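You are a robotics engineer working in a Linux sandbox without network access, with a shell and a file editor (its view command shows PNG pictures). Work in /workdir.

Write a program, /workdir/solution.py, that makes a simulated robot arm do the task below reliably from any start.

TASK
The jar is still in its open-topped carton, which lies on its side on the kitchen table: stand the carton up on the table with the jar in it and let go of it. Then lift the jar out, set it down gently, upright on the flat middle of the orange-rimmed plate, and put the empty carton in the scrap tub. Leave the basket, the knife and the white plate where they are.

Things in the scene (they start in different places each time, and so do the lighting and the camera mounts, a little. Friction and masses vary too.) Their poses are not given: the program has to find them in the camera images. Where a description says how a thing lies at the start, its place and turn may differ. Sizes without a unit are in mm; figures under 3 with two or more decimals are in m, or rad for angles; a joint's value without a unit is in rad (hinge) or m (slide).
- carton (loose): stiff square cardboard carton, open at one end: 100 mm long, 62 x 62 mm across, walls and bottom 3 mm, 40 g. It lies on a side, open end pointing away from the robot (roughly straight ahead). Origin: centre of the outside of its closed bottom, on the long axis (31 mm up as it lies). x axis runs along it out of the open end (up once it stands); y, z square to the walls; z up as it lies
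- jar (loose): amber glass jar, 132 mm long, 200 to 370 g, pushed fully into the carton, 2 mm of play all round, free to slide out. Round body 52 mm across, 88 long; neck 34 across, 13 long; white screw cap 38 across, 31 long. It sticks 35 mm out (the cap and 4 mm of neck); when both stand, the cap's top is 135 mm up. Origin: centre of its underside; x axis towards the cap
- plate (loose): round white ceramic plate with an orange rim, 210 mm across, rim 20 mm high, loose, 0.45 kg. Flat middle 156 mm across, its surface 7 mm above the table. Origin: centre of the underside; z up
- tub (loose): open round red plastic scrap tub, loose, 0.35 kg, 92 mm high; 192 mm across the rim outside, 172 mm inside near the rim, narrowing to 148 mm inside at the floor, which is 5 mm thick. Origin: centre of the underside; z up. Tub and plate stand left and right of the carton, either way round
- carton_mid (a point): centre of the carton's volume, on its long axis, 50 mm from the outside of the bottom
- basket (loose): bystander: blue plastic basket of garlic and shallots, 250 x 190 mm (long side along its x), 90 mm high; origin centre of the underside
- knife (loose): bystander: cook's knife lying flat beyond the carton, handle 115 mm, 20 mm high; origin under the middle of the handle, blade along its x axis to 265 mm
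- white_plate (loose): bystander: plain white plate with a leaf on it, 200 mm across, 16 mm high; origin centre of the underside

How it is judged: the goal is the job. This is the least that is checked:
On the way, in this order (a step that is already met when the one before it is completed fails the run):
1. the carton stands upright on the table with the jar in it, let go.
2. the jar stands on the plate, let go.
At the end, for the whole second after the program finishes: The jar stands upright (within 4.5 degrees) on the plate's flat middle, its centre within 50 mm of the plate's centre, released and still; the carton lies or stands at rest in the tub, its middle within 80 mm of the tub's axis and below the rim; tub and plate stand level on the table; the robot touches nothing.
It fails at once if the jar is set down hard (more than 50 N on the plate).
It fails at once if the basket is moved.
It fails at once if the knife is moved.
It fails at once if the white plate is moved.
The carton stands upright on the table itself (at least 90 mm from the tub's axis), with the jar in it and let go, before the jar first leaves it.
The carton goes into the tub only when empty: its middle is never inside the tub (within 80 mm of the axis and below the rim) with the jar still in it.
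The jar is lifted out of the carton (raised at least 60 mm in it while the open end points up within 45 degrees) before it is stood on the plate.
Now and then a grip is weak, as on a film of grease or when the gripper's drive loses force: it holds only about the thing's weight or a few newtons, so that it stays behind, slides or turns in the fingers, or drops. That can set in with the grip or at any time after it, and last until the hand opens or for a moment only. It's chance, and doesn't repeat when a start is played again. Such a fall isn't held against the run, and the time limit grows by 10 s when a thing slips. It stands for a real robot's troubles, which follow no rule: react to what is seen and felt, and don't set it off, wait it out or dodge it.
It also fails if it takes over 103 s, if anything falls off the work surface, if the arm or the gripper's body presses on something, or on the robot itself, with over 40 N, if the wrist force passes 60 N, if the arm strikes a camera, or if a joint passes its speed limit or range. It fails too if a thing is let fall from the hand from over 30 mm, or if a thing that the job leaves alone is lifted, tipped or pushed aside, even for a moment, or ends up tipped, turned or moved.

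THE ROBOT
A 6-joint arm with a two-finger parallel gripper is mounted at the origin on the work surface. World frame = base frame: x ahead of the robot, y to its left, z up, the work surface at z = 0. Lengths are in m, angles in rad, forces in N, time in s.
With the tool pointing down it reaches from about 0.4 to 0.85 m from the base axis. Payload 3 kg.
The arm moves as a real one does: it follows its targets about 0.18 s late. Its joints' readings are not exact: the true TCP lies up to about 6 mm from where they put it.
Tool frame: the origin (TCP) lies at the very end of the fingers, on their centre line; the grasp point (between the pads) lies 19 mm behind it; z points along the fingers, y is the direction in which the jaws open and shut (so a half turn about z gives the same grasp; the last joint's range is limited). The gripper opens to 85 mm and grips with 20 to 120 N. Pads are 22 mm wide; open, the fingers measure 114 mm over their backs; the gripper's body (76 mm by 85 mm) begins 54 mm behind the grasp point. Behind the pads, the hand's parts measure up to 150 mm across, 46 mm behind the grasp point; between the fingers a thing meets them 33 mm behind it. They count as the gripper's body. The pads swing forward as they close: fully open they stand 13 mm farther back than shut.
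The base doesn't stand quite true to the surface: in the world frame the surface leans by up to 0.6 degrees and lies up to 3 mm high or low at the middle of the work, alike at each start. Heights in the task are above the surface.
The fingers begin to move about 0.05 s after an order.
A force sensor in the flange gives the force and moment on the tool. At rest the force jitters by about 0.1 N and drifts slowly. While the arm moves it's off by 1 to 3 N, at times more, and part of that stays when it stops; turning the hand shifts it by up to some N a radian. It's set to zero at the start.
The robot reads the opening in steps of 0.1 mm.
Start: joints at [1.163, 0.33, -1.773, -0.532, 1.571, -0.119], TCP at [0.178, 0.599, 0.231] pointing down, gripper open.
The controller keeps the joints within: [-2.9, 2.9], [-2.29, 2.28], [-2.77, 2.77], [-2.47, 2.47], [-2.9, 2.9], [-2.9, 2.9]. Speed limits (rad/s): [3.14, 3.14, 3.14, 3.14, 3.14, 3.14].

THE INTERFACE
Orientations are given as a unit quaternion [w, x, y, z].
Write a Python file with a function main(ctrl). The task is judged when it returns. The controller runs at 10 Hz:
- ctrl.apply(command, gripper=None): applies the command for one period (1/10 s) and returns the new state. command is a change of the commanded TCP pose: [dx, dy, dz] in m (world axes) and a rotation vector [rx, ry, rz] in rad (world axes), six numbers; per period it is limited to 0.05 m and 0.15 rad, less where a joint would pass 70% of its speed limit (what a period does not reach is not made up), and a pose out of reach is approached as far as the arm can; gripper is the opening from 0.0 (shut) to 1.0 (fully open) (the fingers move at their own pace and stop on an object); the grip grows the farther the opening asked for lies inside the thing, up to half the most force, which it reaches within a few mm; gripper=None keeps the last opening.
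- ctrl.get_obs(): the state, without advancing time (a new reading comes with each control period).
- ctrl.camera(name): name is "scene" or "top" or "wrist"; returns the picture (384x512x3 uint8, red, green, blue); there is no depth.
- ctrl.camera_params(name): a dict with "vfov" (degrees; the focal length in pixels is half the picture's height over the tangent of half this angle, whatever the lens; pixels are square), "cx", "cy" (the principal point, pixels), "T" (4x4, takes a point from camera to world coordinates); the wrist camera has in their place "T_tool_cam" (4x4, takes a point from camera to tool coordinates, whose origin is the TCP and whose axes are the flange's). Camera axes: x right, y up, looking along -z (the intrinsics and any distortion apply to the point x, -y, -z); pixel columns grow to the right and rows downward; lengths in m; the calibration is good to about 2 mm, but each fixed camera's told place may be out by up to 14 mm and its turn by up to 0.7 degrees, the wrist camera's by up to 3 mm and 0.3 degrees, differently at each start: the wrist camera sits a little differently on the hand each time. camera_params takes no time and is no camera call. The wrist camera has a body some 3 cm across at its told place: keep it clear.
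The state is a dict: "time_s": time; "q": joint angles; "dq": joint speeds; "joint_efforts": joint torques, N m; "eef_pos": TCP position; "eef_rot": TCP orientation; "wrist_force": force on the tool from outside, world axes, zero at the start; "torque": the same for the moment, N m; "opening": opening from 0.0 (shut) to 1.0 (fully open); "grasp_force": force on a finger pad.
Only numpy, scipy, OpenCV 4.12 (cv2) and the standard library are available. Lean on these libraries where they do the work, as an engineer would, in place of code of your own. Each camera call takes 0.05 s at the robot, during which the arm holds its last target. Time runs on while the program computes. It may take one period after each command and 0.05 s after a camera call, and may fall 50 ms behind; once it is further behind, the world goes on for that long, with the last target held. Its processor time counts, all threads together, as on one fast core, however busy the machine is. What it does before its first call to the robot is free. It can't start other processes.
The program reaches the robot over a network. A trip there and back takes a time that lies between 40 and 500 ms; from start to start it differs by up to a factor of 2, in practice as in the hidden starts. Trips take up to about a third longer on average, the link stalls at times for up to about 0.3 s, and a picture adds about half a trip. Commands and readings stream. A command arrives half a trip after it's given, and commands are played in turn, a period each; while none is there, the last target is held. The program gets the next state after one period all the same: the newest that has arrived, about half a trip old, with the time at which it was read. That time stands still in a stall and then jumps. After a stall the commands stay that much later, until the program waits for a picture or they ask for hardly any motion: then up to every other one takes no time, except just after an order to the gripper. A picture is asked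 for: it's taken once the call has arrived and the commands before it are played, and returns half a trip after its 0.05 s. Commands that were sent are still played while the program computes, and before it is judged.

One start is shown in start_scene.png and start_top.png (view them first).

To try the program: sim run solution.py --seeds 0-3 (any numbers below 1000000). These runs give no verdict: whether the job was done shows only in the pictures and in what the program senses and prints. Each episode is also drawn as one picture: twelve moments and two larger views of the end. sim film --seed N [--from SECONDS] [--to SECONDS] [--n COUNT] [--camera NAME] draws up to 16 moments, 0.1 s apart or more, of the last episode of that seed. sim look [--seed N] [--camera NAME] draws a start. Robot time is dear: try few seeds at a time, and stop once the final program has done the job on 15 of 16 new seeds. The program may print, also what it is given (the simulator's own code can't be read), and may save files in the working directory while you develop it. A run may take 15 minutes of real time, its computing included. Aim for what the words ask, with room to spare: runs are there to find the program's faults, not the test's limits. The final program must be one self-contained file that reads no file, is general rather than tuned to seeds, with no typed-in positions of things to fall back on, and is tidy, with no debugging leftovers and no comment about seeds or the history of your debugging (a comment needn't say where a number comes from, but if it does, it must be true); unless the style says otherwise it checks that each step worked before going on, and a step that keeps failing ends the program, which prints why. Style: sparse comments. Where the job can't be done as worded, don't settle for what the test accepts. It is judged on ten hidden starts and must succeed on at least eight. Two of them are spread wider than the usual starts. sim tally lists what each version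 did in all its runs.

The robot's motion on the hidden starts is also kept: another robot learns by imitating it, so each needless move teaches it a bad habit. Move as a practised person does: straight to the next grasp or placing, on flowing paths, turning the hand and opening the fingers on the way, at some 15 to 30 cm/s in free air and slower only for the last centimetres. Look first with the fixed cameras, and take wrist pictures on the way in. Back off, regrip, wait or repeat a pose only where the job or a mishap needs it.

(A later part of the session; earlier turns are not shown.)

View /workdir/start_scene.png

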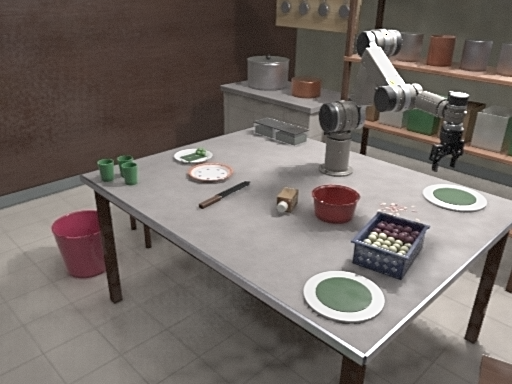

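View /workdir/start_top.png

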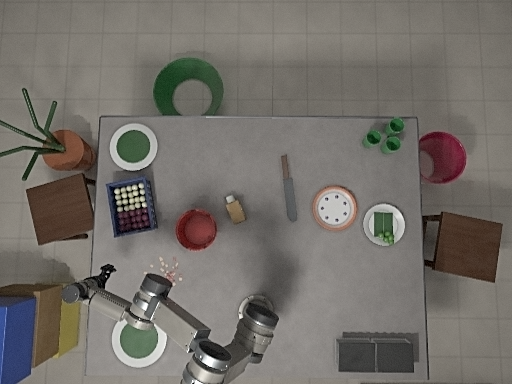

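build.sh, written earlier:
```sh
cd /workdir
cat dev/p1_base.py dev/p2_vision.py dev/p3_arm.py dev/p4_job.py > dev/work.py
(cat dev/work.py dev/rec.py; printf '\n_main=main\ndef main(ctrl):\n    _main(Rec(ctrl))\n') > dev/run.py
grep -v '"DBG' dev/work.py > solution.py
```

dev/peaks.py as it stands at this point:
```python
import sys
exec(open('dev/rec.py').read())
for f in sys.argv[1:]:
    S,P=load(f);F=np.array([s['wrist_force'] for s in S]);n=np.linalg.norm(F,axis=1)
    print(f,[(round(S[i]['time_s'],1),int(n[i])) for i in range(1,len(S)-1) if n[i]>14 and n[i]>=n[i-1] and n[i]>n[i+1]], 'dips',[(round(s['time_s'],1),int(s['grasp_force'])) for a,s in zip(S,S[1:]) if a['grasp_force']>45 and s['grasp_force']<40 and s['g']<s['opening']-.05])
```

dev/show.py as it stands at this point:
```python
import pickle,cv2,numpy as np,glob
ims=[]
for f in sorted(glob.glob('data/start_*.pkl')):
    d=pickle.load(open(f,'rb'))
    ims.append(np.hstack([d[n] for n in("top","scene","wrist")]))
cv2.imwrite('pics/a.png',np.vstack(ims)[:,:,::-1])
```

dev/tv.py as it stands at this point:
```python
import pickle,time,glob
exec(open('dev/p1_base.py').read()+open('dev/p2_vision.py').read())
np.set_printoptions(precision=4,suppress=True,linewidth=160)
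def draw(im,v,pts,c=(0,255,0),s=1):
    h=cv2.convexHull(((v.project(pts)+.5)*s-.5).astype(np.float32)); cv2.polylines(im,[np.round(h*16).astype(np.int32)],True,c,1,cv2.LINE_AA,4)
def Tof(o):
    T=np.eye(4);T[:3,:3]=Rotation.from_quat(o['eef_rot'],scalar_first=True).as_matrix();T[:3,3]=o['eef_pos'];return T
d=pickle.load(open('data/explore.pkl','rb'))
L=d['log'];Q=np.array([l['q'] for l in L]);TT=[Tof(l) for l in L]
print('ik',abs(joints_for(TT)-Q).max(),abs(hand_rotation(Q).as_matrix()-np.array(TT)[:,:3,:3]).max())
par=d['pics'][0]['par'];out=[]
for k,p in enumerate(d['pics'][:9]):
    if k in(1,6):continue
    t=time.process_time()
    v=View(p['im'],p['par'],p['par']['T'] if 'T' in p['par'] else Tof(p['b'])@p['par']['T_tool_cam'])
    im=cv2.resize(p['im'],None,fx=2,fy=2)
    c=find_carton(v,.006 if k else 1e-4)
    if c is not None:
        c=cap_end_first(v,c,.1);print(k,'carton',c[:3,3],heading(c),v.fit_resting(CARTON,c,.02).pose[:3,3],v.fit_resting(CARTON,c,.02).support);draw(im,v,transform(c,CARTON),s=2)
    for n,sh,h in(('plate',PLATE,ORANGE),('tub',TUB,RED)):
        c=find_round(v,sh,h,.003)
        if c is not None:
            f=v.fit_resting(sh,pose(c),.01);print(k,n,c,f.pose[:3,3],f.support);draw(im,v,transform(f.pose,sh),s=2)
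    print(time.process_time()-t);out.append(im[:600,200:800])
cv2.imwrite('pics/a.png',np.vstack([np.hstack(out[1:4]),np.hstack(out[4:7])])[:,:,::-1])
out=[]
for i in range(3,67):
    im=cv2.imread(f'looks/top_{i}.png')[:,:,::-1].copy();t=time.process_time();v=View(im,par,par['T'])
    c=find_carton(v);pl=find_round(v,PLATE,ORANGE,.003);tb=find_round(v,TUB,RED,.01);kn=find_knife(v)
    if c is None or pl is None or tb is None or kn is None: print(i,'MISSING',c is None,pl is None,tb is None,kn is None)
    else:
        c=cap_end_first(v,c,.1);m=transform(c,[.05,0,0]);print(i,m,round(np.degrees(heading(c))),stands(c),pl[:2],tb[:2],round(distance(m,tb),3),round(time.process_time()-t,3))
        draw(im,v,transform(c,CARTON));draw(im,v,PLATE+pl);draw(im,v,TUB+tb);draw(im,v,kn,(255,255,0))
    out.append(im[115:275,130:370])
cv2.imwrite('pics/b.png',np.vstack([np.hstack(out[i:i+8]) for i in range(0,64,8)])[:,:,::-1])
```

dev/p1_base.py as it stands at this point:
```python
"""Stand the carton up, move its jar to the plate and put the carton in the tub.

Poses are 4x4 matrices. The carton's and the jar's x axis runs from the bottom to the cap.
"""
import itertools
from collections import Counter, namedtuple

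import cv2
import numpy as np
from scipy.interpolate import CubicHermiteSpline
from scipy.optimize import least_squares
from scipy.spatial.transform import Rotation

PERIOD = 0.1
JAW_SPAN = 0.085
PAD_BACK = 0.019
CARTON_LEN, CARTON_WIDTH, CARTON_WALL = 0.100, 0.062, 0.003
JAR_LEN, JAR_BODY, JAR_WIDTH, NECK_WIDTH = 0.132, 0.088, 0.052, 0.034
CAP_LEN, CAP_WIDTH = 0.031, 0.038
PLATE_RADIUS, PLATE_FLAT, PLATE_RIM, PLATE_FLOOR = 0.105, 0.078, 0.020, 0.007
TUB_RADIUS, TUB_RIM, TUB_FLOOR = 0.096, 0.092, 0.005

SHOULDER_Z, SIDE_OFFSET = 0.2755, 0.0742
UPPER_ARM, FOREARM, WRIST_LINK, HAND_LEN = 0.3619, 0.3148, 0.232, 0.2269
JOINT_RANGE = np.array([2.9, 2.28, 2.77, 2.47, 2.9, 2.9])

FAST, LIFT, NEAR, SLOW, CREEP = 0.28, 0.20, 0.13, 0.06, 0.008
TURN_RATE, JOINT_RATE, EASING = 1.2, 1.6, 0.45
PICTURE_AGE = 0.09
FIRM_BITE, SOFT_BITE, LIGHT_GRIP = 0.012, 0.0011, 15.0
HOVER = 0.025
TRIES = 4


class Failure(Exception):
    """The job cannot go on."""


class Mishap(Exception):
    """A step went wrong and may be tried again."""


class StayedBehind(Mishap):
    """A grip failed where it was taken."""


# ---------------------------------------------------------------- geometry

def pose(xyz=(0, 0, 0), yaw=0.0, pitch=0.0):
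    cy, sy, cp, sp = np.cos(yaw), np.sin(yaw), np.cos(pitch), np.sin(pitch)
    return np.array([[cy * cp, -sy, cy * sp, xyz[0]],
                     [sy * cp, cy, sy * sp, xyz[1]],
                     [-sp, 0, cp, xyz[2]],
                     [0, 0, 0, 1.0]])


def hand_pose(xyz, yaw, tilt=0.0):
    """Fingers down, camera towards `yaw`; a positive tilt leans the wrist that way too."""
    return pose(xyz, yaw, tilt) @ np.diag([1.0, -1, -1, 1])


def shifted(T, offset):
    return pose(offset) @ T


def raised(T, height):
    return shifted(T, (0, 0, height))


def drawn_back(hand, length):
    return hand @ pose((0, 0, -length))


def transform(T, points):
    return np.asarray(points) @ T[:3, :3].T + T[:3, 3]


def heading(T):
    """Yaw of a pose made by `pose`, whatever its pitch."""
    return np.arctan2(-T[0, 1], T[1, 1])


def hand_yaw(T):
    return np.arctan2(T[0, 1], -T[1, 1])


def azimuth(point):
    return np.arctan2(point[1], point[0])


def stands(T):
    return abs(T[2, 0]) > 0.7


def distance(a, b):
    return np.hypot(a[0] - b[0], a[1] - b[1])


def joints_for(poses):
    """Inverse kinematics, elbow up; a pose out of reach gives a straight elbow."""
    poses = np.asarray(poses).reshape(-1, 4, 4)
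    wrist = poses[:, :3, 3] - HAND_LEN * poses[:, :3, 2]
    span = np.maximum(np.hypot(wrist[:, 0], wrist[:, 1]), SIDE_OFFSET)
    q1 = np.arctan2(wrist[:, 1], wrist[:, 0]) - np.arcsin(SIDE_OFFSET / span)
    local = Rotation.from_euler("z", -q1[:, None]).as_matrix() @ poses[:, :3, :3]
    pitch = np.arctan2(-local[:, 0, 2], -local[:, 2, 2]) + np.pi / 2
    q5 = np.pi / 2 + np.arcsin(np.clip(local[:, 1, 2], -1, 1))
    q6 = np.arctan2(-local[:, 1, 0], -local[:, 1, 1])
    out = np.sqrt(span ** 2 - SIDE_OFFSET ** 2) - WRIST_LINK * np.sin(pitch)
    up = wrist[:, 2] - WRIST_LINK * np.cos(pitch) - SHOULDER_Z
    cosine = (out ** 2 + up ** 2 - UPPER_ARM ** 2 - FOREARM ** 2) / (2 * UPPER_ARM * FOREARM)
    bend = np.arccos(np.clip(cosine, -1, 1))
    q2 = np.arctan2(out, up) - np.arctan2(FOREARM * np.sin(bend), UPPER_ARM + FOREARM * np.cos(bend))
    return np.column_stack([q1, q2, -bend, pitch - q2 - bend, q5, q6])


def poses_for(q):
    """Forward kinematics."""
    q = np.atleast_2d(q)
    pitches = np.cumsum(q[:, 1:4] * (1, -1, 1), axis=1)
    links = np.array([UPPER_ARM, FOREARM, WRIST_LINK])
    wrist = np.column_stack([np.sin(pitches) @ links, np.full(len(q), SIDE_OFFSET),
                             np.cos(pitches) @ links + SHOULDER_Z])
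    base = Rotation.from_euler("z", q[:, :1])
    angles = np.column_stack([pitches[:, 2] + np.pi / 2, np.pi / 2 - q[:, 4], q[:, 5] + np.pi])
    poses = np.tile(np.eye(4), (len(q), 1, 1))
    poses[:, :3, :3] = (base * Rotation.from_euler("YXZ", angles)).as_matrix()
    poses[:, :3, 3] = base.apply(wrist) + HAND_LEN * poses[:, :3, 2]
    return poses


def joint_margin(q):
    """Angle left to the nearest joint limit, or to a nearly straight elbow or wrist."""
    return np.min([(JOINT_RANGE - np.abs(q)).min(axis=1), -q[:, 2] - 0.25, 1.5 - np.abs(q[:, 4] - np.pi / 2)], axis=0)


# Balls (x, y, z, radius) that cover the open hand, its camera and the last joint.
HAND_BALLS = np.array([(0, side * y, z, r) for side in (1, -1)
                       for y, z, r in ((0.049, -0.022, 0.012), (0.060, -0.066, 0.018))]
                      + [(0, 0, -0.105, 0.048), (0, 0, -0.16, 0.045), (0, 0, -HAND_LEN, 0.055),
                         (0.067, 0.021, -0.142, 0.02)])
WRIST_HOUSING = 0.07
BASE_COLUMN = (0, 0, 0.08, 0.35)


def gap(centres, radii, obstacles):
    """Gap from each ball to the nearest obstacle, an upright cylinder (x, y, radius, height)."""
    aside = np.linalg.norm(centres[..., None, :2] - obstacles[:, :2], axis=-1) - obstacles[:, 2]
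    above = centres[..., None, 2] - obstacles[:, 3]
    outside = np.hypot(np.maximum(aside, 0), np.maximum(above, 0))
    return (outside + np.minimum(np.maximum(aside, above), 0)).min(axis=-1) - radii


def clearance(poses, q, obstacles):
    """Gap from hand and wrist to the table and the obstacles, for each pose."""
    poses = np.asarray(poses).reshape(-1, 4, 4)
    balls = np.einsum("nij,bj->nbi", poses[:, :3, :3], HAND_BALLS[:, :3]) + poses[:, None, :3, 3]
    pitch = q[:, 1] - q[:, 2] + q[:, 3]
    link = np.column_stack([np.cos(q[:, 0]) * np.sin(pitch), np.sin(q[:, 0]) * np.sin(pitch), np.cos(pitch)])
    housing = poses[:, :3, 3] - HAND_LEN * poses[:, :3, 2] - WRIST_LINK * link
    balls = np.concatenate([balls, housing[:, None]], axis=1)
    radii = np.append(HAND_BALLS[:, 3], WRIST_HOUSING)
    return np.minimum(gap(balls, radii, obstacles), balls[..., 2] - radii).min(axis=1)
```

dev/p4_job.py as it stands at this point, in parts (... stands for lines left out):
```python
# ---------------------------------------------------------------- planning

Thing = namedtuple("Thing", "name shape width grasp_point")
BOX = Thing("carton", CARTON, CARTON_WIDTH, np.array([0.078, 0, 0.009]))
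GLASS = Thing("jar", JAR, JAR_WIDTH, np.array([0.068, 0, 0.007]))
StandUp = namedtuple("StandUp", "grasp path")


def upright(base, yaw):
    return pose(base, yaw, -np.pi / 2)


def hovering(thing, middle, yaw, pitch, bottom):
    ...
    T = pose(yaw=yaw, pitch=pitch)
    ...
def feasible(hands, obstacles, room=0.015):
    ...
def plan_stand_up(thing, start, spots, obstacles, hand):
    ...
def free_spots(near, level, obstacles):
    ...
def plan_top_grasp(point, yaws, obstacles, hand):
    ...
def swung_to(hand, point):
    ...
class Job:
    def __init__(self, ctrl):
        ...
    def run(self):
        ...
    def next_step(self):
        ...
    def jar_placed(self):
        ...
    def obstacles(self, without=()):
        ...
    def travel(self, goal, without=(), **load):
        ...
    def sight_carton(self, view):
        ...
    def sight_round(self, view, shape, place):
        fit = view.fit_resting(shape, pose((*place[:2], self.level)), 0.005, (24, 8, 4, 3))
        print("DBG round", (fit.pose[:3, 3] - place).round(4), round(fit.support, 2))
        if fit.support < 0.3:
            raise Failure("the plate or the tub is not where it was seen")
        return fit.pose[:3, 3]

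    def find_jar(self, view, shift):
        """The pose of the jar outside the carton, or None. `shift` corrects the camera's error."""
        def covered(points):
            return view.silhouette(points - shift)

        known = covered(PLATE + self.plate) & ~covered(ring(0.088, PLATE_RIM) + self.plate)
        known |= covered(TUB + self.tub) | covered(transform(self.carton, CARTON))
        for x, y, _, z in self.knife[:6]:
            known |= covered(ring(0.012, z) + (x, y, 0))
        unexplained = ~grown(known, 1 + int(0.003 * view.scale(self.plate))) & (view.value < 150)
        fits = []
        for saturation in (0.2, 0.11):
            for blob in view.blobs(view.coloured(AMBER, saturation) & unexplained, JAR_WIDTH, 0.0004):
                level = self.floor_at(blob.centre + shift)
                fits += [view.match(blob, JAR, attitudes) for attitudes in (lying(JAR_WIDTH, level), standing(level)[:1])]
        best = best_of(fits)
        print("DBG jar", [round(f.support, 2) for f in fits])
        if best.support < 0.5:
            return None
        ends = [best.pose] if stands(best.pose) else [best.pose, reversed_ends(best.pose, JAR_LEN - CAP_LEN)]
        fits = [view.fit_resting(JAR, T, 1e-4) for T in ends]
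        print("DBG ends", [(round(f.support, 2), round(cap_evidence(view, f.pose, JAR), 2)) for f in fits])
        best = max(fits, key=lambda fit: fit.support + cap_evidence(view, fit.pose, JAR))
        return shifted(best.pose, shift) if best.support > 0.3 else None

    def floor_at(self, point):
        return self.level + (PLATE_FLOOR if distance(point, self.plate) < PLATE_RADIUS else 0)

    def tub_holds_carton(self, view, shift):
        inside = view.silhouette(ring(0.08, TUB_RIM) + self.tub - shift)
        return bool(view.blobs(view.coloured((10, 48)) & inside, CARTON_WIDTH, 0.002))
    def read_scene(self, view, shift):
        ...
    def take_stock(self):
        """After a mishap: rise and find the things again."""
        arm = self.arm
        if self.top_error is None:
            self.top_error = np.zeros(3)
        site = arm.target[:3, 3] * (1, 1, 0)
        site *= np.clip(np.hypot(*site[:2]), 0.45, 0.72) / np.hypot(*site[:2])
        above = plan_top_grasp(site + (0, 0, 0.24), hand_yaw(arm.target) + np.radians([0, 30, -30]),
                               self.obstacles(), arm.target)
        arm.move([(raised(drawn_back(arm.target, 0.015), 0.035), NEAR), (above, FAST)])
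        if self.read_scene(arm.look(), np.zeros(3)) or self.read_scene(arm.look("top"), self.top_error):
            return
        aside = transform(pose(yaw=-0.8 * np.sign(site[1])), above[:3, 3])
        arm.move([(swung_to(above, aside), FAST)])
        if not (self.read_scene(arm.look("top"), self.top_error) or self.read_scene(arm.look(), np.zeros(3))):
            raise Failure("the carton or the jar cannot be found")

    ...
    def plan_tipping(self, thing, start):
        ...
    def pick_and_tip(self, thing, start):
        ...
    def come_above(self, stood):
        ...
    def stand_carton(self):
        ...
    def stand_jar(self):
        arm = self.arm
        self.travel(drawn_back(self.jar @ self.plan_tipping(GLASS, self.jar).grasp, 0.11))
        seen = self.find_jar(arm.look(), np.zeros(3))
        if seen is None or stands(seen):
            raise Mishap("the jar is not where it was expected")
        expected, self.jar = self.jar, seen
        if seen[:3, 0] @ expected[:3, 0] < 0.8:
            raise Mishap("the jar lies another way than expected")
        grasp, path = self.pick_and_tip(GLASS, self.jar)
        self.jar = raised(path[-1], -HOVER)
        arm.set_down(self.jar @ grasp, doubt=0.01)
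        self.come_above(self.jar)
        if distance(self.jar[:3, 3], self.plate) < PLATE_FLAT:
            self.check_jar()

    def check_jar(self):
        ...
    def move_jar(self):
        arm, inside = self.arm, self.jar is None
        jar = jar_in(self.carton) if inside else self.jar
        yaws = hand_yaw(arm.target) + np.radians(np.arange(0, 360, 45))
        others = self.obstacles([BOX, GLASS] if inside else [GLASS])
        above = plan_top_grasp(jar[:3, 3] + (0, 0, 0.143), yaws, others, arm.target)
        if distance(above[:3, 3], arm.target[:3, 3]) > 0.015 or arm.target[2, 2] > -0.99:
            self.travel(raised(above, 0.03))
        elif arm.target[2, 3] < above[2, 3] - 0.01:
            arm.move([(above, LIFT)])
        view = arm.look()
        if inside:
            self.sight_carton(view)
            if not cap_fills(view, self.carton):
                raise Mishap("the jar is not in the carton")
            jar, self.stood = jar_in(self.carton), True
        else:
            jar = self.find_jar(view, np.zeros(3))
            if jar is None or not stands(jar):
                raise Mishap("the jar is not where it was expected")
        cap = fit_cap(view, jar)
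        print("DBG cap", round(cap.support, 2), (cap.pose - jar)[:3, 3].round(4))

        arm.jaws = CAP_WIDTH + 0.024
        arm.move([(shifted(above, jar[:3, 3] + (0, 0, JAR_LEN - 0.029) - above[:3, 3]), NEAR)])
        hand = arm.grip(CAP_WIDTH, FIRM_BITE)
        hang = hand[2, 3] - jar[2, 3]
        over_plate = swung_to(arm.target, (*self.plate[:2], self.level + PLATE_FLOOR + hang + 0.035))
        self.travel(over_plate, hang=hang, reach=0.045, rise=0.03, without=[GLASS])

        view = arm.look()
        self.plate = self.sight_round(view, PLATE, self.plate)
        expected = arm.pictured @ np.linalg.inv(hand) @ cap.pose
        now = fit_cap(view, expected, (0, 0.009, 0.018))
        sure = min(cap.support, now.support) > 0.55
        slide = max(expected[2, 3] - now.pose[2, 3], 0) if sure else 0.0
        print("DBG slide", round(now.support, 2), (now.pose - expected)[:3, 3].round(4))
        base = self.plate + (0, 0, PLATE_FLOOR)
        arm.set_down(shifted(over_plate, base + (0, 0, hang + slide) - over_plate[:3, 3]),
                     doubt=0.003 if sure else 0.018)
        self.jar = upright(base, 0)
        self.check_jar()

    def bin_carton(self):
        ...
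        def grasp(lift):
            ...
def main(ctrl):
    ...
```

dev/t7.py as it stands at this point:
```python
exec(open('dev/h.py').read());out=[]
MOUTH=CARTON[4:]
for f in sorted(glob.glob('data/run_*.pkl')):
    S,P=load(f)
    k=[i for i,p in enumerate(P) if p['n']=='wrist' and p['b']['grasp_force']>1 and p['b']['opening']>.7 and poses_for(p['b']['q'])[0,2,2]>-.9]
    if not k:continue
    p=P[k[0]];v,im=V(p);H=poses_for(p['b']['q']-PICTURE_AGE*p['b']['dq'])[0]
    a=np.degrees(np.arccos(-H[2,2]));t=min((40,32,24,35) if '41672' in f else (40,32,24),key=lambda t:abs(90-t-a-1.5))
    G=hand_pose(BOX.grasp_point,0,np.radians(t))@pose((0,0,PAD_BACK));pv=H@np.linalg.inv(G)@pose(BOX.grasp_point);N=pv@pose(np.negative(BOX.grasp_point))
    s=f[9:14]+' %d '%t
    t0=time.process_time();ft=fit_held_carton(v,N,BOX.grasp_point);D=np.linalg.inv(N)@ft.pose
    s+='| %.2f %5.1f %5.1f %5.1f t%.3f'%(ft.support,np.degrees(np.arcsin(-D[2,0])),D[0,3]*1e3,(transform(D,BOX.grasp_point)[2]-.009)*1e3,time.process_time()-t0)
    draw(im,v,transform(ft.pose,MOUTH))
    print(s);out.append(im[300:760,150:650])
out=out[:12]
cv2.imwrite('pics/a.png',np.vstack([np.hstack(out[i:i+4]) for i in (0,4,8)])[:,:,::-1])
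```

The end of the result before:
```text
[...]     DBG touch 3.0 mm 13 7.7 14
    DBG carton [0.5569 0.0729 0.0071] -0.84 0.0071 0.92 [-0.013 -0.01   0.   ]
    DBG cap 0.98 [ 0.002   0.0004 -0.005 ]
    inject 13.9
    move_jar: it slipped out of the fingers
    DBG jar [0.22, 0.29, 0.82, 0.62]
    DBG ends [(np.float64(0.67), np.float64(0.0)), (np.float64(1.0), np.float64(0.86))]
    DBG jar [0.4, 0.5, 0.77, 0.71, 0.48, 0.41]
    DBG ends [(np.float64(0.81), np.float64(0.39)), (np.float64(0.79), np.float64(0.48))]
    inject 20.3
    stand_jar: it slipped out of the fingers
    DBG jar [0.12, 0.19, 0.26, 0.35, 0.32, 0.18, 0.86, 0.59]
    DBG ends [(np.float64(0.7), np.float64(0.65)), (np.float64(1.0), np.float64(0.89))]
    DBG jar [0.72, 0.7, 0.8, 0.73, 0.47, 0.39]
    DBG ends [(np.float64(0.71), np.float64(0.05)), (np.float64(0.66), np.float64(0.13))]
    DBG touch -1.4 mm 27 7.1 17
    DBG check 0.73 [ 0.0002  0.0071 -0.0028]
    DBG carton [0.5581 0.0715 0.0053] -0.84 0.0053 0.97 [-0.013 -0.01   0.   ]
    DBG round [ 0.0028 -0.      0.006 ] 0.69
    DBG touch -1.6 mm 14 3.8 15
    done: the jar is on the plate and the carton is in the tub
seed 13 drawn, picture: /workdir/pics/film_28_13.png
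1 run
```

```bash
cd /workdir; cp data/run_40883.pkl data/keep2_40883.pkl; cp data/run_42758.pkl data/keep_42758.pkl; python3 - <<'E'
import cv2
exec(open('dev/rec.py').read())
S,P=load('data/run_40883.pkl');ims=[p['im'] for p in P[4:7]]
S,P=load('data/run_42758.pkl');ims+=[p['im'] for p in P[4:10]]
cv2.imwrite('pics/a.png',np.vstack([np.hstack(ims[i:i+3]) for i in (0,3,6)])[:,:,::-1])
E
```

View /workdir/pics/a.png

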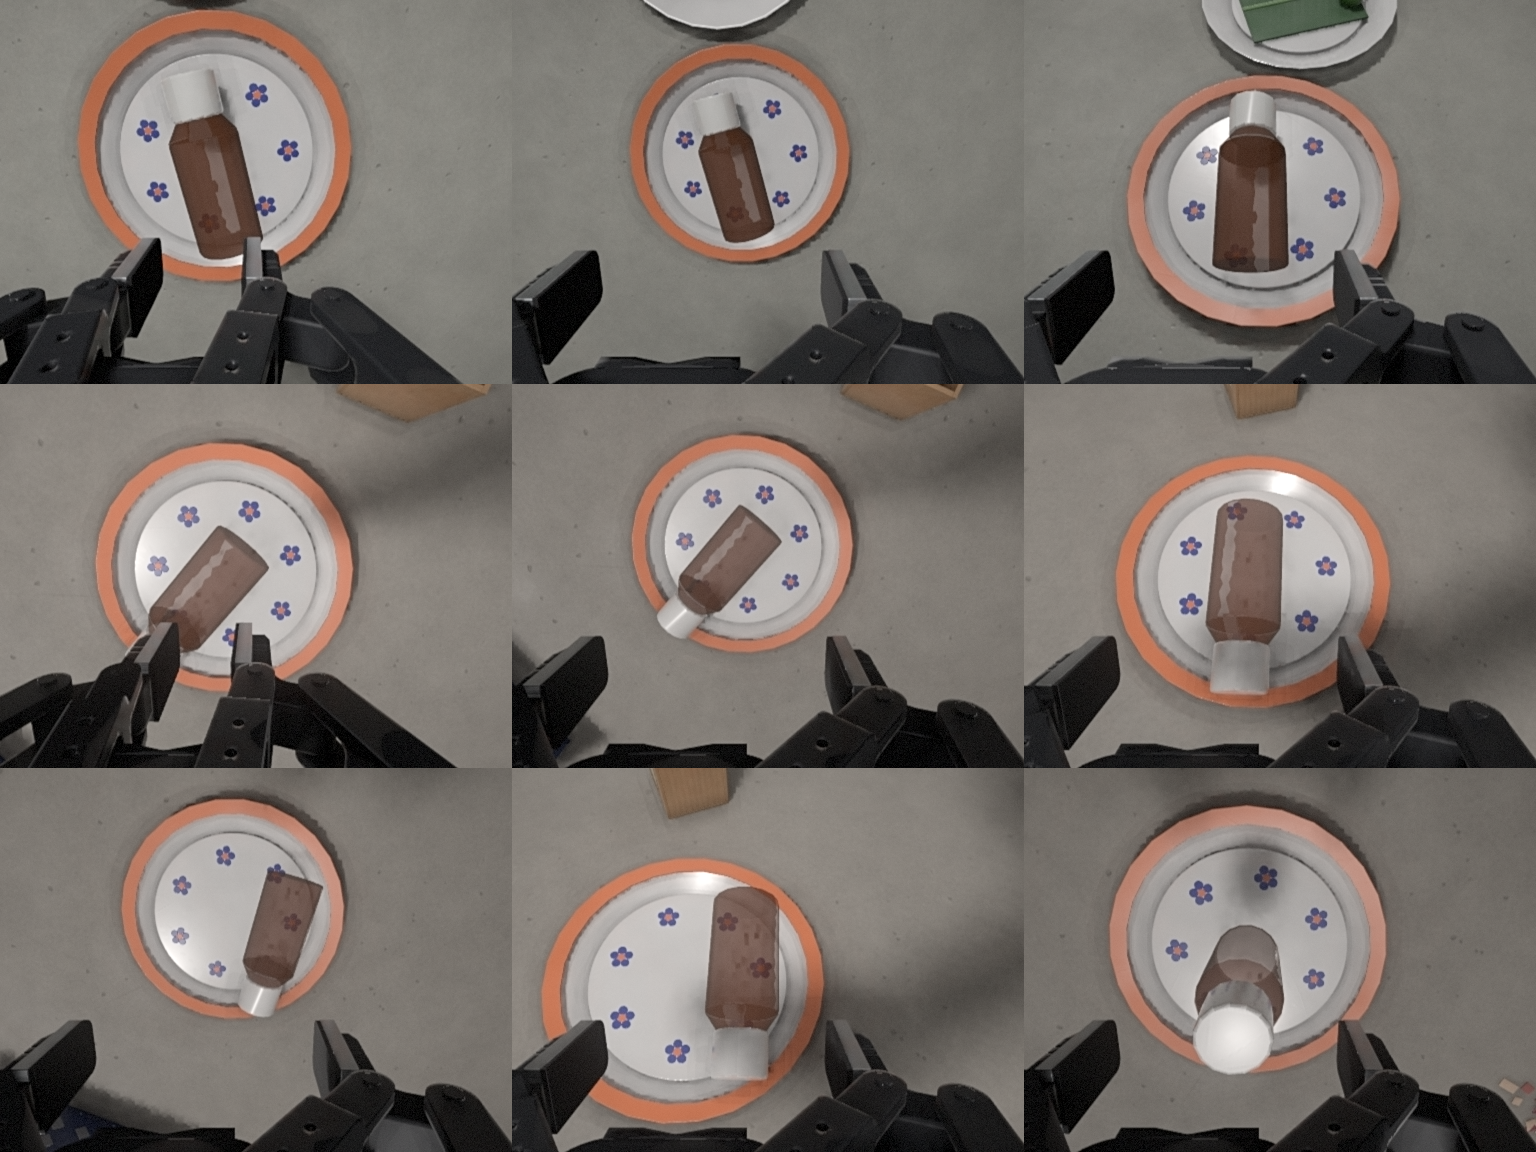

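```bash
cd /workdir; sed -i 's/StayedBehind/Retry/g' dev/p*.py; python3 - <<'E'
exec(open('dev/ed.py').read())
ed('dev/p1_base.py',("A grip failed where it was taken.","A mishap that leaves things about where they are thought to be."))
s=open('dev/p4_job.py').read()
a=s.index("        best = best_of(fits)\n        print(\"DBG jar");b=s.index("    def floor_at")
s=s[:a]+'''        guess, overlap = best_of(fits)
        if overlap < 0.5:
            return None
        ends = [guess] if stands(guess) else [guess, reversed_ends(guess, JAR_LEN - CAP_LEN)]
        fits = [view.fit_resting(JAR, T, 1e-4, (10, 8, 4, 3)) for T in ends]
        print("DBG ends", round(overlap, 2), [(round(f.support, 2), round(cap_evidence(view, f.pose, JAR), 2)) for f in fits])
        best = max(fits, key=lambda fit: fit.support + 0.2 * cap_evidence(view, fit.pose, JAR)
                   + 0.08 * fit.pose[:3, 0] @ facing)
        return shifted(best.pose, shift) if best.support + overlap > 1.05 else None

'''+s[b:]
open('dev/p4_job.py','w').write(s)
ed('dev/p4_job.py',("def find_jar(self, view, shift):","def find_jar(self, view, shift=0.0, facing=(0, 0, 0)):"),
("seen = self.find_jar(arm.look(), np.zeros(3))","seen = self.find_jar(arm.look(), facing=self.jar[:3, 0])"),
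("self.find_jar(view, np.zeros(3))","self.find_jar(view)"),
('raise Mishap("the jar lies another','raise Retry("the jar lies another'),
("""        self.jar = raised(path[-1], -HOVER)
        arm.set_down(self.jar @ grasp, doubt=0.01)
""","""        stood = raised(path[-1], -HOVER)
        arm.set_down(stood @ grasp, doubt=0.01)
        self.jar = stood
"""),
("shift=0.0,","shift=NO_SHIFT,"),("StandUp = named","NO_SHIFT = np.zeros(3)\nStandUp = named"),
("""        fit = view.fit_resting(shape, pose((*place[:2], self.level)), 0.005, (24, 8, 4, 3))
""","""        \"\"\"The plate's or the tub's place by the wrist camera, or else as the top camera gave it.\"\"\"
        guess = pose((*place[:2], self.level))
        fit = view.fit_resting(shape, guess, 0.005, (36, 20, 8, 4, 3))
"""),
("""        if fit.support < 0.3:
            raise Failure("the plate or the tub is not where it was seen")
        return fit.pose[:3, 3]
""","""        return (fit.pose if fit.support > 0.4 else guess)[:3, 3]
"""))
s=open('dev/p4_job.py').read().replace("arm.look(), np.zeros(3))","arm.look(), NO_SHIFT)");open('dev/p4_job.py','w').write(s)
E
sh dev/build.sh; cat > dev/t9.py <<'E'
exec(open('dev/h.py').read())
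class C:
    def __init__(s,p):s.p=p
    def get_obs(s):return s.p['b']
    def camera(s,n):return s.p['im']
    def camera_params(s,n):return s.p['par']
for f,ks in(('keep2_40883',(5,6)),('keep_42758',(5,6,7,8,9)),('run_42504',(4,5,6,7,8,9)),('run_41499',(4,5,6))):
    S,P=load(f'data/{f}.pkl');j=Job(C(P[0]));j.sight_carton(V(P[1])[0]);j.carton=find_carton(V(P[3])[0],[standing()],.006);j.stood=True
    for k in ks:
        T=j.find_jar(V(P[k])[0]);print(f,k,None if T is None else (T[:3,3],T[:3,0]))
for f in sorted(glob.glob('data/run_*.pkl')):
    S,P=load(f);j=Job(C(P[0]));s=f
    for sh,pl,w in((PLATE,j.plate,.43),(TUB,j.tub,.715)):
        c=[p for p in P if p['n']=='wrist' and abs(p['b']['opening']-w)<.03 and distance(p['b']['eef_pos'],pl)<.05]
        if not c:continue
        v,im=V(c[0]);ref=v.fit_resting(sh,pose((*c[0]['b']['eef_pos'][:2],.005)),.005,(36,20,8,4,3));e=[]
        for a in np.radians(range(0,360,45)):
            g=v.fit_resting(sh,shifted(ref.pose,(.025*np.cos(a),.025*np.sin(a),0)),.005,(36,20,8,4,3));e.append((np.linalg.norm(g.pose-ref.pose),g.support))
        s+=' | %.2f '%ref.support+str([(round(x*1e3),round(float(y),2)) for x,y in e if x>.003 and x<.004 or np.linalg.norm(x)>.05 or y<ref.support-.1])
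    print(s)
E
OMP_NUM_THREADS=1 python3 dev/t9.py | sed 's/np.float64//g'
```

```text
DBG carton [0.4727 0.1193 0.0346] -0.38 0.0036 0.83 [ 0.004 -0.014  0.   ]
DBG ends 0.94 [((1.0), (0.0)), ((0.82), (0.25))]
keep2_40883 5 (array([ 0.4956, -0.3441,  0.0365]), array([ 0.0417, -0.9991,  0.    ]))
DBG ends 0.9 [((1.0), (0.07)), ((0.68), (0.0))]
keep2_40883 6 (array([ 0.495 , -0.3426,  0.0365]), array([ 0.0447, -0.999 ,  0.    ]))
DBG carton [0.5035 0.0789 0.034 ] -0.05 0.003 0.84 [-0.012 -0.012  0.   ]
DBG ends 0.83 [((0.8), (0.0)), ((1.0), (0.91))]
keep_42758 5 (array([0.4917, 0.2316, 0.036 ]), array([-0.378 ,  0.9258,  0.    ]))
DBG ends 0.78 [((0.78), (0.26)), ((0.86), (0.49))]
keep_42758 6 (array([0.4903, 0.2341, 0.036 ]), array([-0.3698,  0.9291,  0.    ]))
DBG ends 0.87 [((0.79), (0.0)), ((0.99), (0.95))]
keep_42758 7 (array([0.4512, 0.1909, 0.036 ]), array([-0.3373,  0.9414,  0.    ]))
DBG ends 0.81 [((0.73), (0.06)), ((0.74), (0.13))]
keep_42758 8 (array([0.4475, 0.198 , 0.036 ]), array([-0.3235,  0.9462,  0.    ]))
DBG ends 0.54 [((0.72), (0.95))]
keep_42758 9 (array([0.4755, 0.2656, 0.01  ]), array([ 0., -0.,  1.]))
DBG carton [0.5389 0.0053 0.033 ] -0.29 0.002 0.15 [-0.008 -0.015  0.   ]
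DBG ends 0.88 [((0.85), (0.53)), ((0.79), (0.0))]
run_42504 4 (array([ 0.5411, -0.0333,  0.028 ]), array([ 0.2099, -0.9777,  0.    ]))
DBG ends 0.94 [((1.0), (0.71)), ((0.68), (0.0))]
run_42504 5 (array([ 0.5408, -0.0305,  0.028 ]), array([ 0.2114, -0.9774,  0.    ]))
DBG ends 0.95 [((1.0), (0.81)), ((0.67), (0.0))]
run_42504 6 (array([ 0.5152, -0.0172,  0.028 ]), array([ 0.213, -0.977,  0.   ]))
DBG ends 0.94 [((1.0), (0.79)), ((0.72), (0.01))]
run_42504 7 (array([ 0.514 , -0.0158,  0.028 ]), array([ 0.2194, -0.9756,  0.    ]))
DBG ends 0.76 [((0.73), (0.08)), ((0.75), (0.0))]
run_42504 8 (array([ 0.5333, -0.1064,  0.028 ]), array([-0.2128,  0.9771,  0.    ]))
DBG ends 0.68 [((0.64), (0.0))]
run_42504 9 (array([ 0.4353, -0.0764,  0.002 ]), array([ 0., -0.,  1.]))
DBG carton [0.5796 0.0253 0.0367] 0.03 0.0057 0.86 [0.004 0.01  0.   ]
DBG ends 0.85 [((0.8), (0.0)), ((0.84), (0.48))]
run_41499 4 (array([ 0.5885, -0.017 ,  0.0317]), array([-0.3862, -0.9224,  0.    ]))
DBG ends 0.59 [((0.59), (0.0)), ((0.58), (0.09))]
run_41499 5 (array([ 0.5895, -0.0175,  0.0317]), array([-0.3962, -0.9181,  0.    ]))
DBG ends 0.68 [((0.54), (0.05))]
run_41499 6 (array([ 0.4778, -0.0121,  0.0057]), array([ 0., -0.,  1.]))
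data/run_39198.pkl | 0.77 [(103, 0.77), (105, 0.77), (137, 0.78), (119, 0.76), (120, 0.77), (109, 0.78), (101, 0.77), (62, 0.78)]
data/run_39601.pkl | 0.80 [(73, 0.8), (137, 0.8), (137, 0.8), (122, 0.79), (153, 0.8)] | 0.71 [(63, 0.71), (92, 0.71), (50, 0.71), (76, 0.71), (123, 0.71), (151, 0.71), (142, 0.71)]
data/run_40190.pkl | 0.80 [(100, 0.8), (150, 0.81), (155, 0.81), (50, 0.79), (189, 0.8), (197, 0.8)] | 0.71 [(66, 0.72), (168, 0.72), (62, 0.72), (135, 0.72), (201, 0.72)]
data/run_40342.pkl
data/run_40498.pkl | 0.80 [(129, 0.8), (169, 0.79), (58, 0.8)] | 0.68 [(115, 0.67), (191, 0.67), (286, 0.67), (219, 0.68), (199, 0.67), (188, 0.66), (130, 0.67)]
data/run_40523.pkl | 0.80 [(152, 0.81), (119, 0.81), (121, 0.81)] | 0.70 [(95, 0.69), (216, 0.69), (208, 0.69), (129, 0.67), (203, 0.69), (252, 0.7), (110, 0.69), (66, 0.69)]
data/run_40883.pkl
data/run_40885.pkl | 0.79 [(201, 0.8), (112, 0.8), (204, 0.8)] | 0.73 [(102, 0.73), (168, 0.73), (222, 0.73), (93, 0.73), (136, 0.73)]
data/run_41499.pkl | 0.78 [(98, 0.78), (85, 0.78), (144, 0.79), (106, 0.78), (144, 0.78)] | 0.66 [(1176, 0.66), (340, 0.66), (275, 0.66), (259, 0.67), (69, 0.66), (96, 0.65), (217, 0.66)]
data/run_41561.pkl | 0.78 [(87, 0.78), (120, 0.78), (117, 0.78), (159, 0.78), (160, 0.78)] | 0.71 [(74, 0.73), (121, 0.72), (213, 0.72), (273, 0.71), (279, 0.73), (207, 0.72)]
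data/run_41672.pkl | 0.78 [(118, 0.77), (149, 0.78), (81, 0.78), (132, 0.77), (192, 0.78), (124, 0.78)] | 0.72 [(227, 0.73), (88, 0.72), (223, 0.72), (187, 0.73), (144, 0.73), (85, 0.72), (104, 0.73)]
data/run_42261.pkl | 0.82 [(67, 0.82), (71, 0.82), (134, 0.82), (108, 0.82)] | 0.65 [(53, 0.65), (108, 0.65), (136, 0.65), (553, 0.65), (814, 0.65), (170, 0.65), (151, 0.66), (130, 0.65)]
data/run_42326.pkl | 0.80 [(153, 0.81), (114, 0.8), (129, 0.81), (140, 0.81)] | 0.64 [(167, 0.65), (159, 0.65), (205, 0.66), (162, 0.65), (256, 0.64), (135, 0.65), (90, 0.64), (3, 0.64)]
data/run_42504.pkl | 0.79 [(190, 0.79), (75, 0.79), (107, 0.79), (140, 0.8)] | 0.68 [(129, 0.67), (189, 0.67), (215, 0.67), (59, 0.68), (125, 0.68), (259, 0.68), (195, 0.68)]
data/run_42521.pkl | 0.82 [(82, 0.82), (96, 0.82), (178, 0.82), (84, 0.82)] | 0.70 [(192, 0.71), (214, 0.7), (95, 0.7), (69, 0.7), (209, 0.71)]
data/run_42758.pkl | 0.70 [(190, 0.69), (195, 0.69), (188, 0.7), (73, 0.7), (97, 0.7), (195, 0.7), (138, 0.71)]
data/run_43083.pkl | 0.80 [(167, 0.79), (128, 0.8), (111, 0.79), (143, 0.8)] | 0.69 [(81, 0.69), (84, 0.69), (76, 0.69), (418, 0.69), (72, 0.69), (64, 0.69)]
data/run_43366.pkl | 0.79 [(64, 0.78), (115, 0.78), (180, 0.79), (142, 0.78), (100, 0.79)] | 0.67 [(99, 0.66), (134, 0.66), (227, 0.68), (82, 0.67), (255, 0.68), (236, 0.67)]
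```

```bash
cd /workdir; sed -i 's/if overlap < 0.5:/if overlap < 0.42:/' dev/p4_job.py; sh dev/build.sh; sim run dev/run.py --seeds 100-105 > out.txt; cat out.txt | grep -v "DBG carton"; python3 dev/peaks.py $(grep -o 'data/run.*pkl' out.txt)
```

```text
seed 100: ran (28.14 s, 0.21 s of it while the program computed)
  peaks (forces smoothed over 0.04 s; joint_speed as a share of its limit): {'wrist_N': 13.65, 'joint_speed': 0.51}
  printed:
    log data/run_42086.pkl
    DBG held 0.51 0.0 [ 0.0636 -0.0004 -0.0082]
    DBG touch 1.7 mm 13 4.9 15
    DBG cap 1.0 [ 0.0017  0.     -0.0054]
    DBG round [ 0.0056 -0.0029  0.0066] 0.8
    DBG slide 0.84 [ 0.0011 -0.0005  0.0005]
    DBG touch -2.1 mm 12 8.3 17
    DBG check 0.71 [ 0.0014 -0.0023 -0.0043]
    DBG round [0.0008 0.005  0.0076] 0.69
    DBG touch -0.5 mm 10 4.7 16
    done: the jar is on the plate and the carton is in the tub
seed 101: ran (30.04 s, 0.06 s of it while the program computed)
  peaks (forces smoothed over 0.04 s; joint_speed as a share of its limit): {'wrist_N': 15.84, 'joint_speed': 0.48}
  printed:
    log data/run_40418.pkl
    DBG held 0.57 0.0 [ 0.067  -0.     -0.0054]
    DBG touch -0.7 mm 20 5.2 15
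    DBG cap 0.99 [ 0.0012  0.0007 -0.0038]
    DBG round [ 0.0015 -0.0035  0.0081] 0.78
    DBG slide 0.91 [-0.0006  0.0002 -0.0007]
    DBG touch -3.7 mm 15 6.4 16
    DBG check 0.71 [ 0.0023  0.0003 -0.0046]
    DBG round [-0.0014  0.004   0.0074] 0.71
    DBG touch -0.6 mm 10 5.7 16
    done: the jar is on the plate and the carton is in the tub
seed 102: ran (28.74 s, 0.05 s of it while the program computed)
  peaks (forces smoothed over 0.04 s; joint_speed as a share of its limit): {'wrist_N': 13.65, 'joint_speed': 0.51}
  printed:
    log data/run_40594.pkl
    DBG held 0.51 0.0 [ 0.0669 -0.0007 -0.007 ]
    DBG touch 4.2 mm 9 8.2 15
    DBG cap 0.97 [ 0.0002  0.0007 -0.0042]
    DBG round [0.0028 0.0004 0.0033] 0.75
    DBG slide 0.62 [-0.0016  0.0008 -0.0033]
    DBG touch -5.6 mm 17 6.9 16
    DBG check 0.67 [ 0.0017  0.0001 -0.0044]
    DBG round [-0.0006  0.0047  0.0036] 0.72
    DBG touch -0.1 mm 9 5.1 16
    done: the jar is on the plate and the carton is in the tub
seed 103: ran (29.1 s)
  peaks (forces smoothed over 0.04 s; joint_speed as a share of its limit): {'wrist_N': 17.82, 'joint_speed': 0.5}
  printed:
    log data/run_41160.pkl
    DBG held 0.53 0.0 [ 0.0652  0.001  -0.0045]
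    DBG touch 0.3 mm 15 8.6 15
    DBG cap 0.88 [ 0.0004  0.0008 -0.0047]
    DBG round [0.0021 0.0022 0.008 ] 0.81
    DBG slide 0.68 [ 0.0005 -0.0008 -0.0027]
    DBG touch -4.7 mm 16 5.4 16
    DBG check 0.69 [ 0.0013  0.0026 -0.0042]
    DBG round [ 0.0015 -0.0031  0.0047] 0.67
    DBG touch 0.8 mm 8 9.6 16
    done: the jar is on the plate and the carton is in the tub
seed 104: ran (29.32 s, 0.1 s of it while the program computed)
  peaks (forces smoothed over 0.04 s; joint_speed as a share of its limit): {'wrist_N': 24.01, 'joint_speed': 0.51}
  printed:
    log data/run_42477.pkl
    DBG held 0.55 0.0 [ 0.0701 -0.0011 -0.0066]
    DBG touch 0.4 mm 17 6.3 15
    DBG cap 0.97 [ 0.0008 -0.0005 -0.0056]
    DBG round [-0.0004  0.0073  0.0084] 0.77
    DBG slide 0.79 [ 0.001   0.0022 -0.0018]
    DBG touch -2.8 mm 15 3.8 16
    DBG check 0.66 [ 0.0037 -0.     -0.003 ]
    DBG round [-0.0028 -0.006   0.005 ] 0.72
    DBG touch -0.0 mm 11 9.8 16
    done: the jar is on the plate and the carton is in the tub
seed 105: ran (29.87 s, 0.12 s of it while the program computed)
  peaks (forces smoothed over 0.04 s; joint_speed as a share of its limit): {'wrist_N': 18.23, 'joint_speed': 0.52}
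  printed:
    log data/run_40295.pkl
    DBG held 0.52 0.0 [ 0.07    0.0023 -0.0065]
    DBG touch 3.1 mm 13 7.0 15
    DBG cap 0.82 [ 0.0009 -0.0016 -0.0069]
    DBG round [ 0.0028 -0.0047  0.0053] 0.8
    DBG slide 0.94 [-0.0004  0.0007 -0.0032]
    DBG touch 1.1 mm 9 5.4 18
    DBG check 0.47 [-0.0011 -0.0025 -0.0022]
    DBG round [-0.0071  0.006   0.0076] 0.68
    DBG touch -1.3 mm 12 7.8 16
    done: the jar is on the plate and the carton is in the tub
seed 100 drawn, picture: /workdir/pics/film_34_100.png
seed 101 drawn, picture: /workdir/pics/film_34_101.png
seed 102 drawn, picture: /workdir/pics/film_34_102.png
seed 103 drawn, picture: /workdir/pics/film_34_103.png
seed 104 drawn, picture: /workdir/pics/film_34_104.png
seed 105 drawn, picture: /workdir/pics/film_34_105.png
6 run
data/run_42086.pkl [(25.5, 16)] dips []
data/run_40418.pkl [(10.3, 17), (27.3, 14)] dips []
data/run_40594.pkl [] dips []
data/run_41160.pkl [(26.4, 16)] dips []
data/run_42477.pkl [(10.1, 15), (26.7, 27)] dips []
data/run_40295.pkl [(27.3, 20)] dips []
```

View /workdir/pics/film_34_104.png

```bash
cd /workdir; cat > dev/speed.py <<'E'
import sys,cv2
exec(open('dev/rec.py').read())
im=np.full((300*len(sys.argv[1:]),1800,3),255,np.uint8)
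for k,f in enumerate(sys.argv[1:]):
    S,P=load(f);t=np.array([s['time_s'] for s in S]);p=np.array([s['eef_pos'] for s in S]);ok=np.r_[True,np.diff(t)>.02];t=t[ok];p=p[ok]
    v=np.linalg.norm(np.gradient(p,t,axis=0),axis=1);dq=np.array([abs(s['dq']).max() for s in S])[ok];o=np.array([s['opening'] for s in S])[ok]
    for y,c in((v/.35,(255,0,0)),(p[:,2]/.3,(0,150,0)),(dq/2,(0,0,255)),(o*.9,(160,160,160))):
        cv2.polylines(im,[np.c_[t*58,300*k+290-y*280].astype(np.int32)],False,c,1,cv2.LINE_AA)
    for q in P:cv2.line(im,(int(q['b']['time_s']*58),300*k),(int(q['b']['time_s']*58),300*k+290),(0,200,255))
    print('still',np.sum(np.diff(t)[((v<.01)&(dq<.08))[1:]]),'of',t[-1])
cv2.imwrite('pics/a.png',im)
E
python3 dev/speed.py data/run_42477.pkl data/run_42086.pkl data/run_40418.pkl
```

View /workdir/pics/a.png

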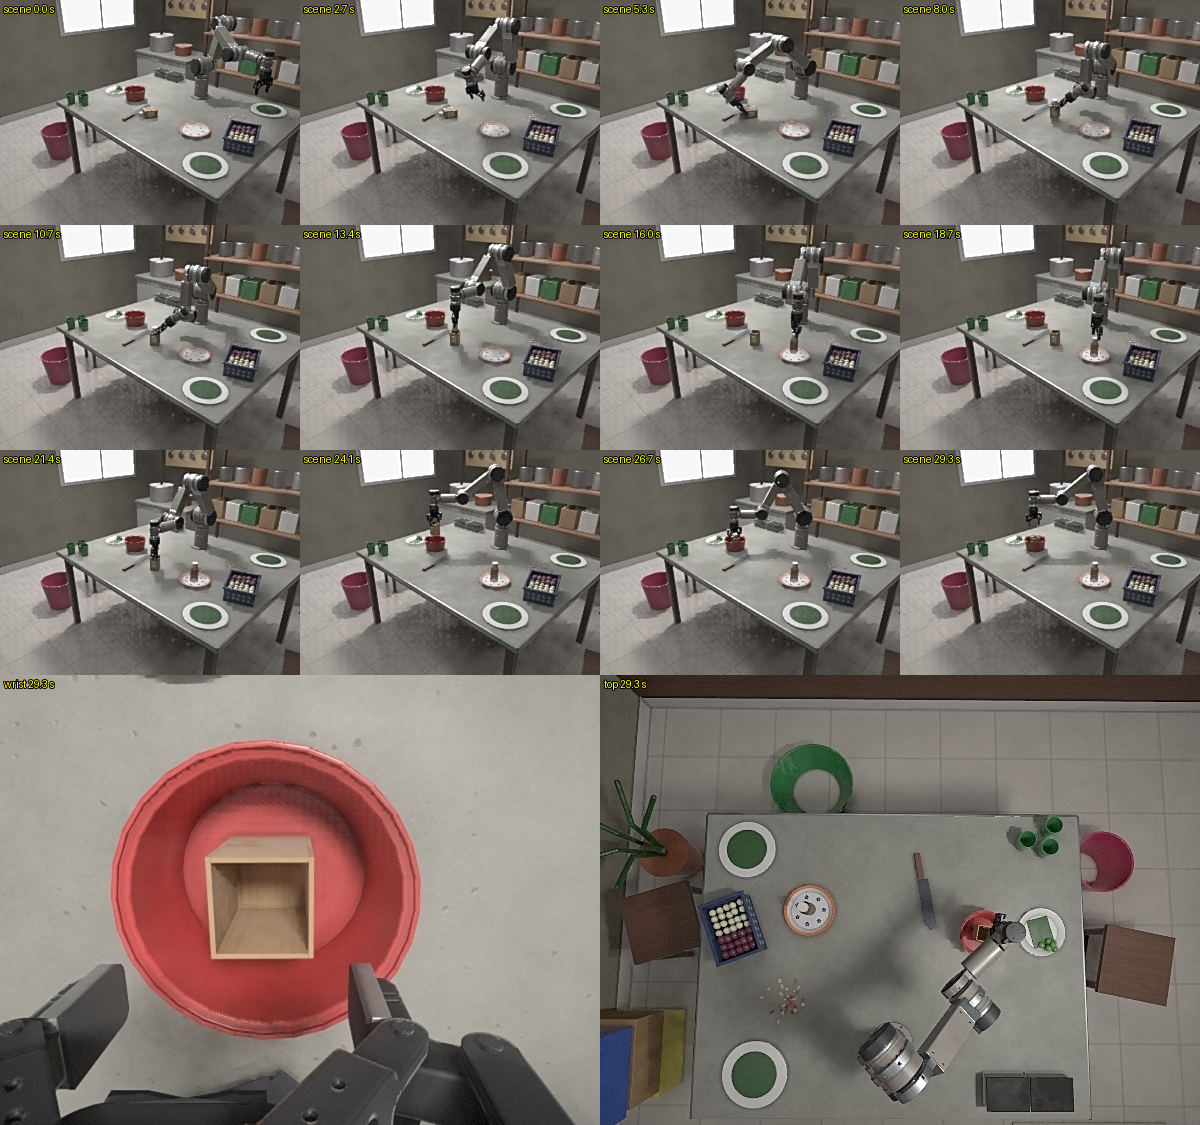

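```text
still 6.916599999999995 of 27.65
still 5.991600000000004 of 26.5333
still 6.616700000000001 of 28.4167
```

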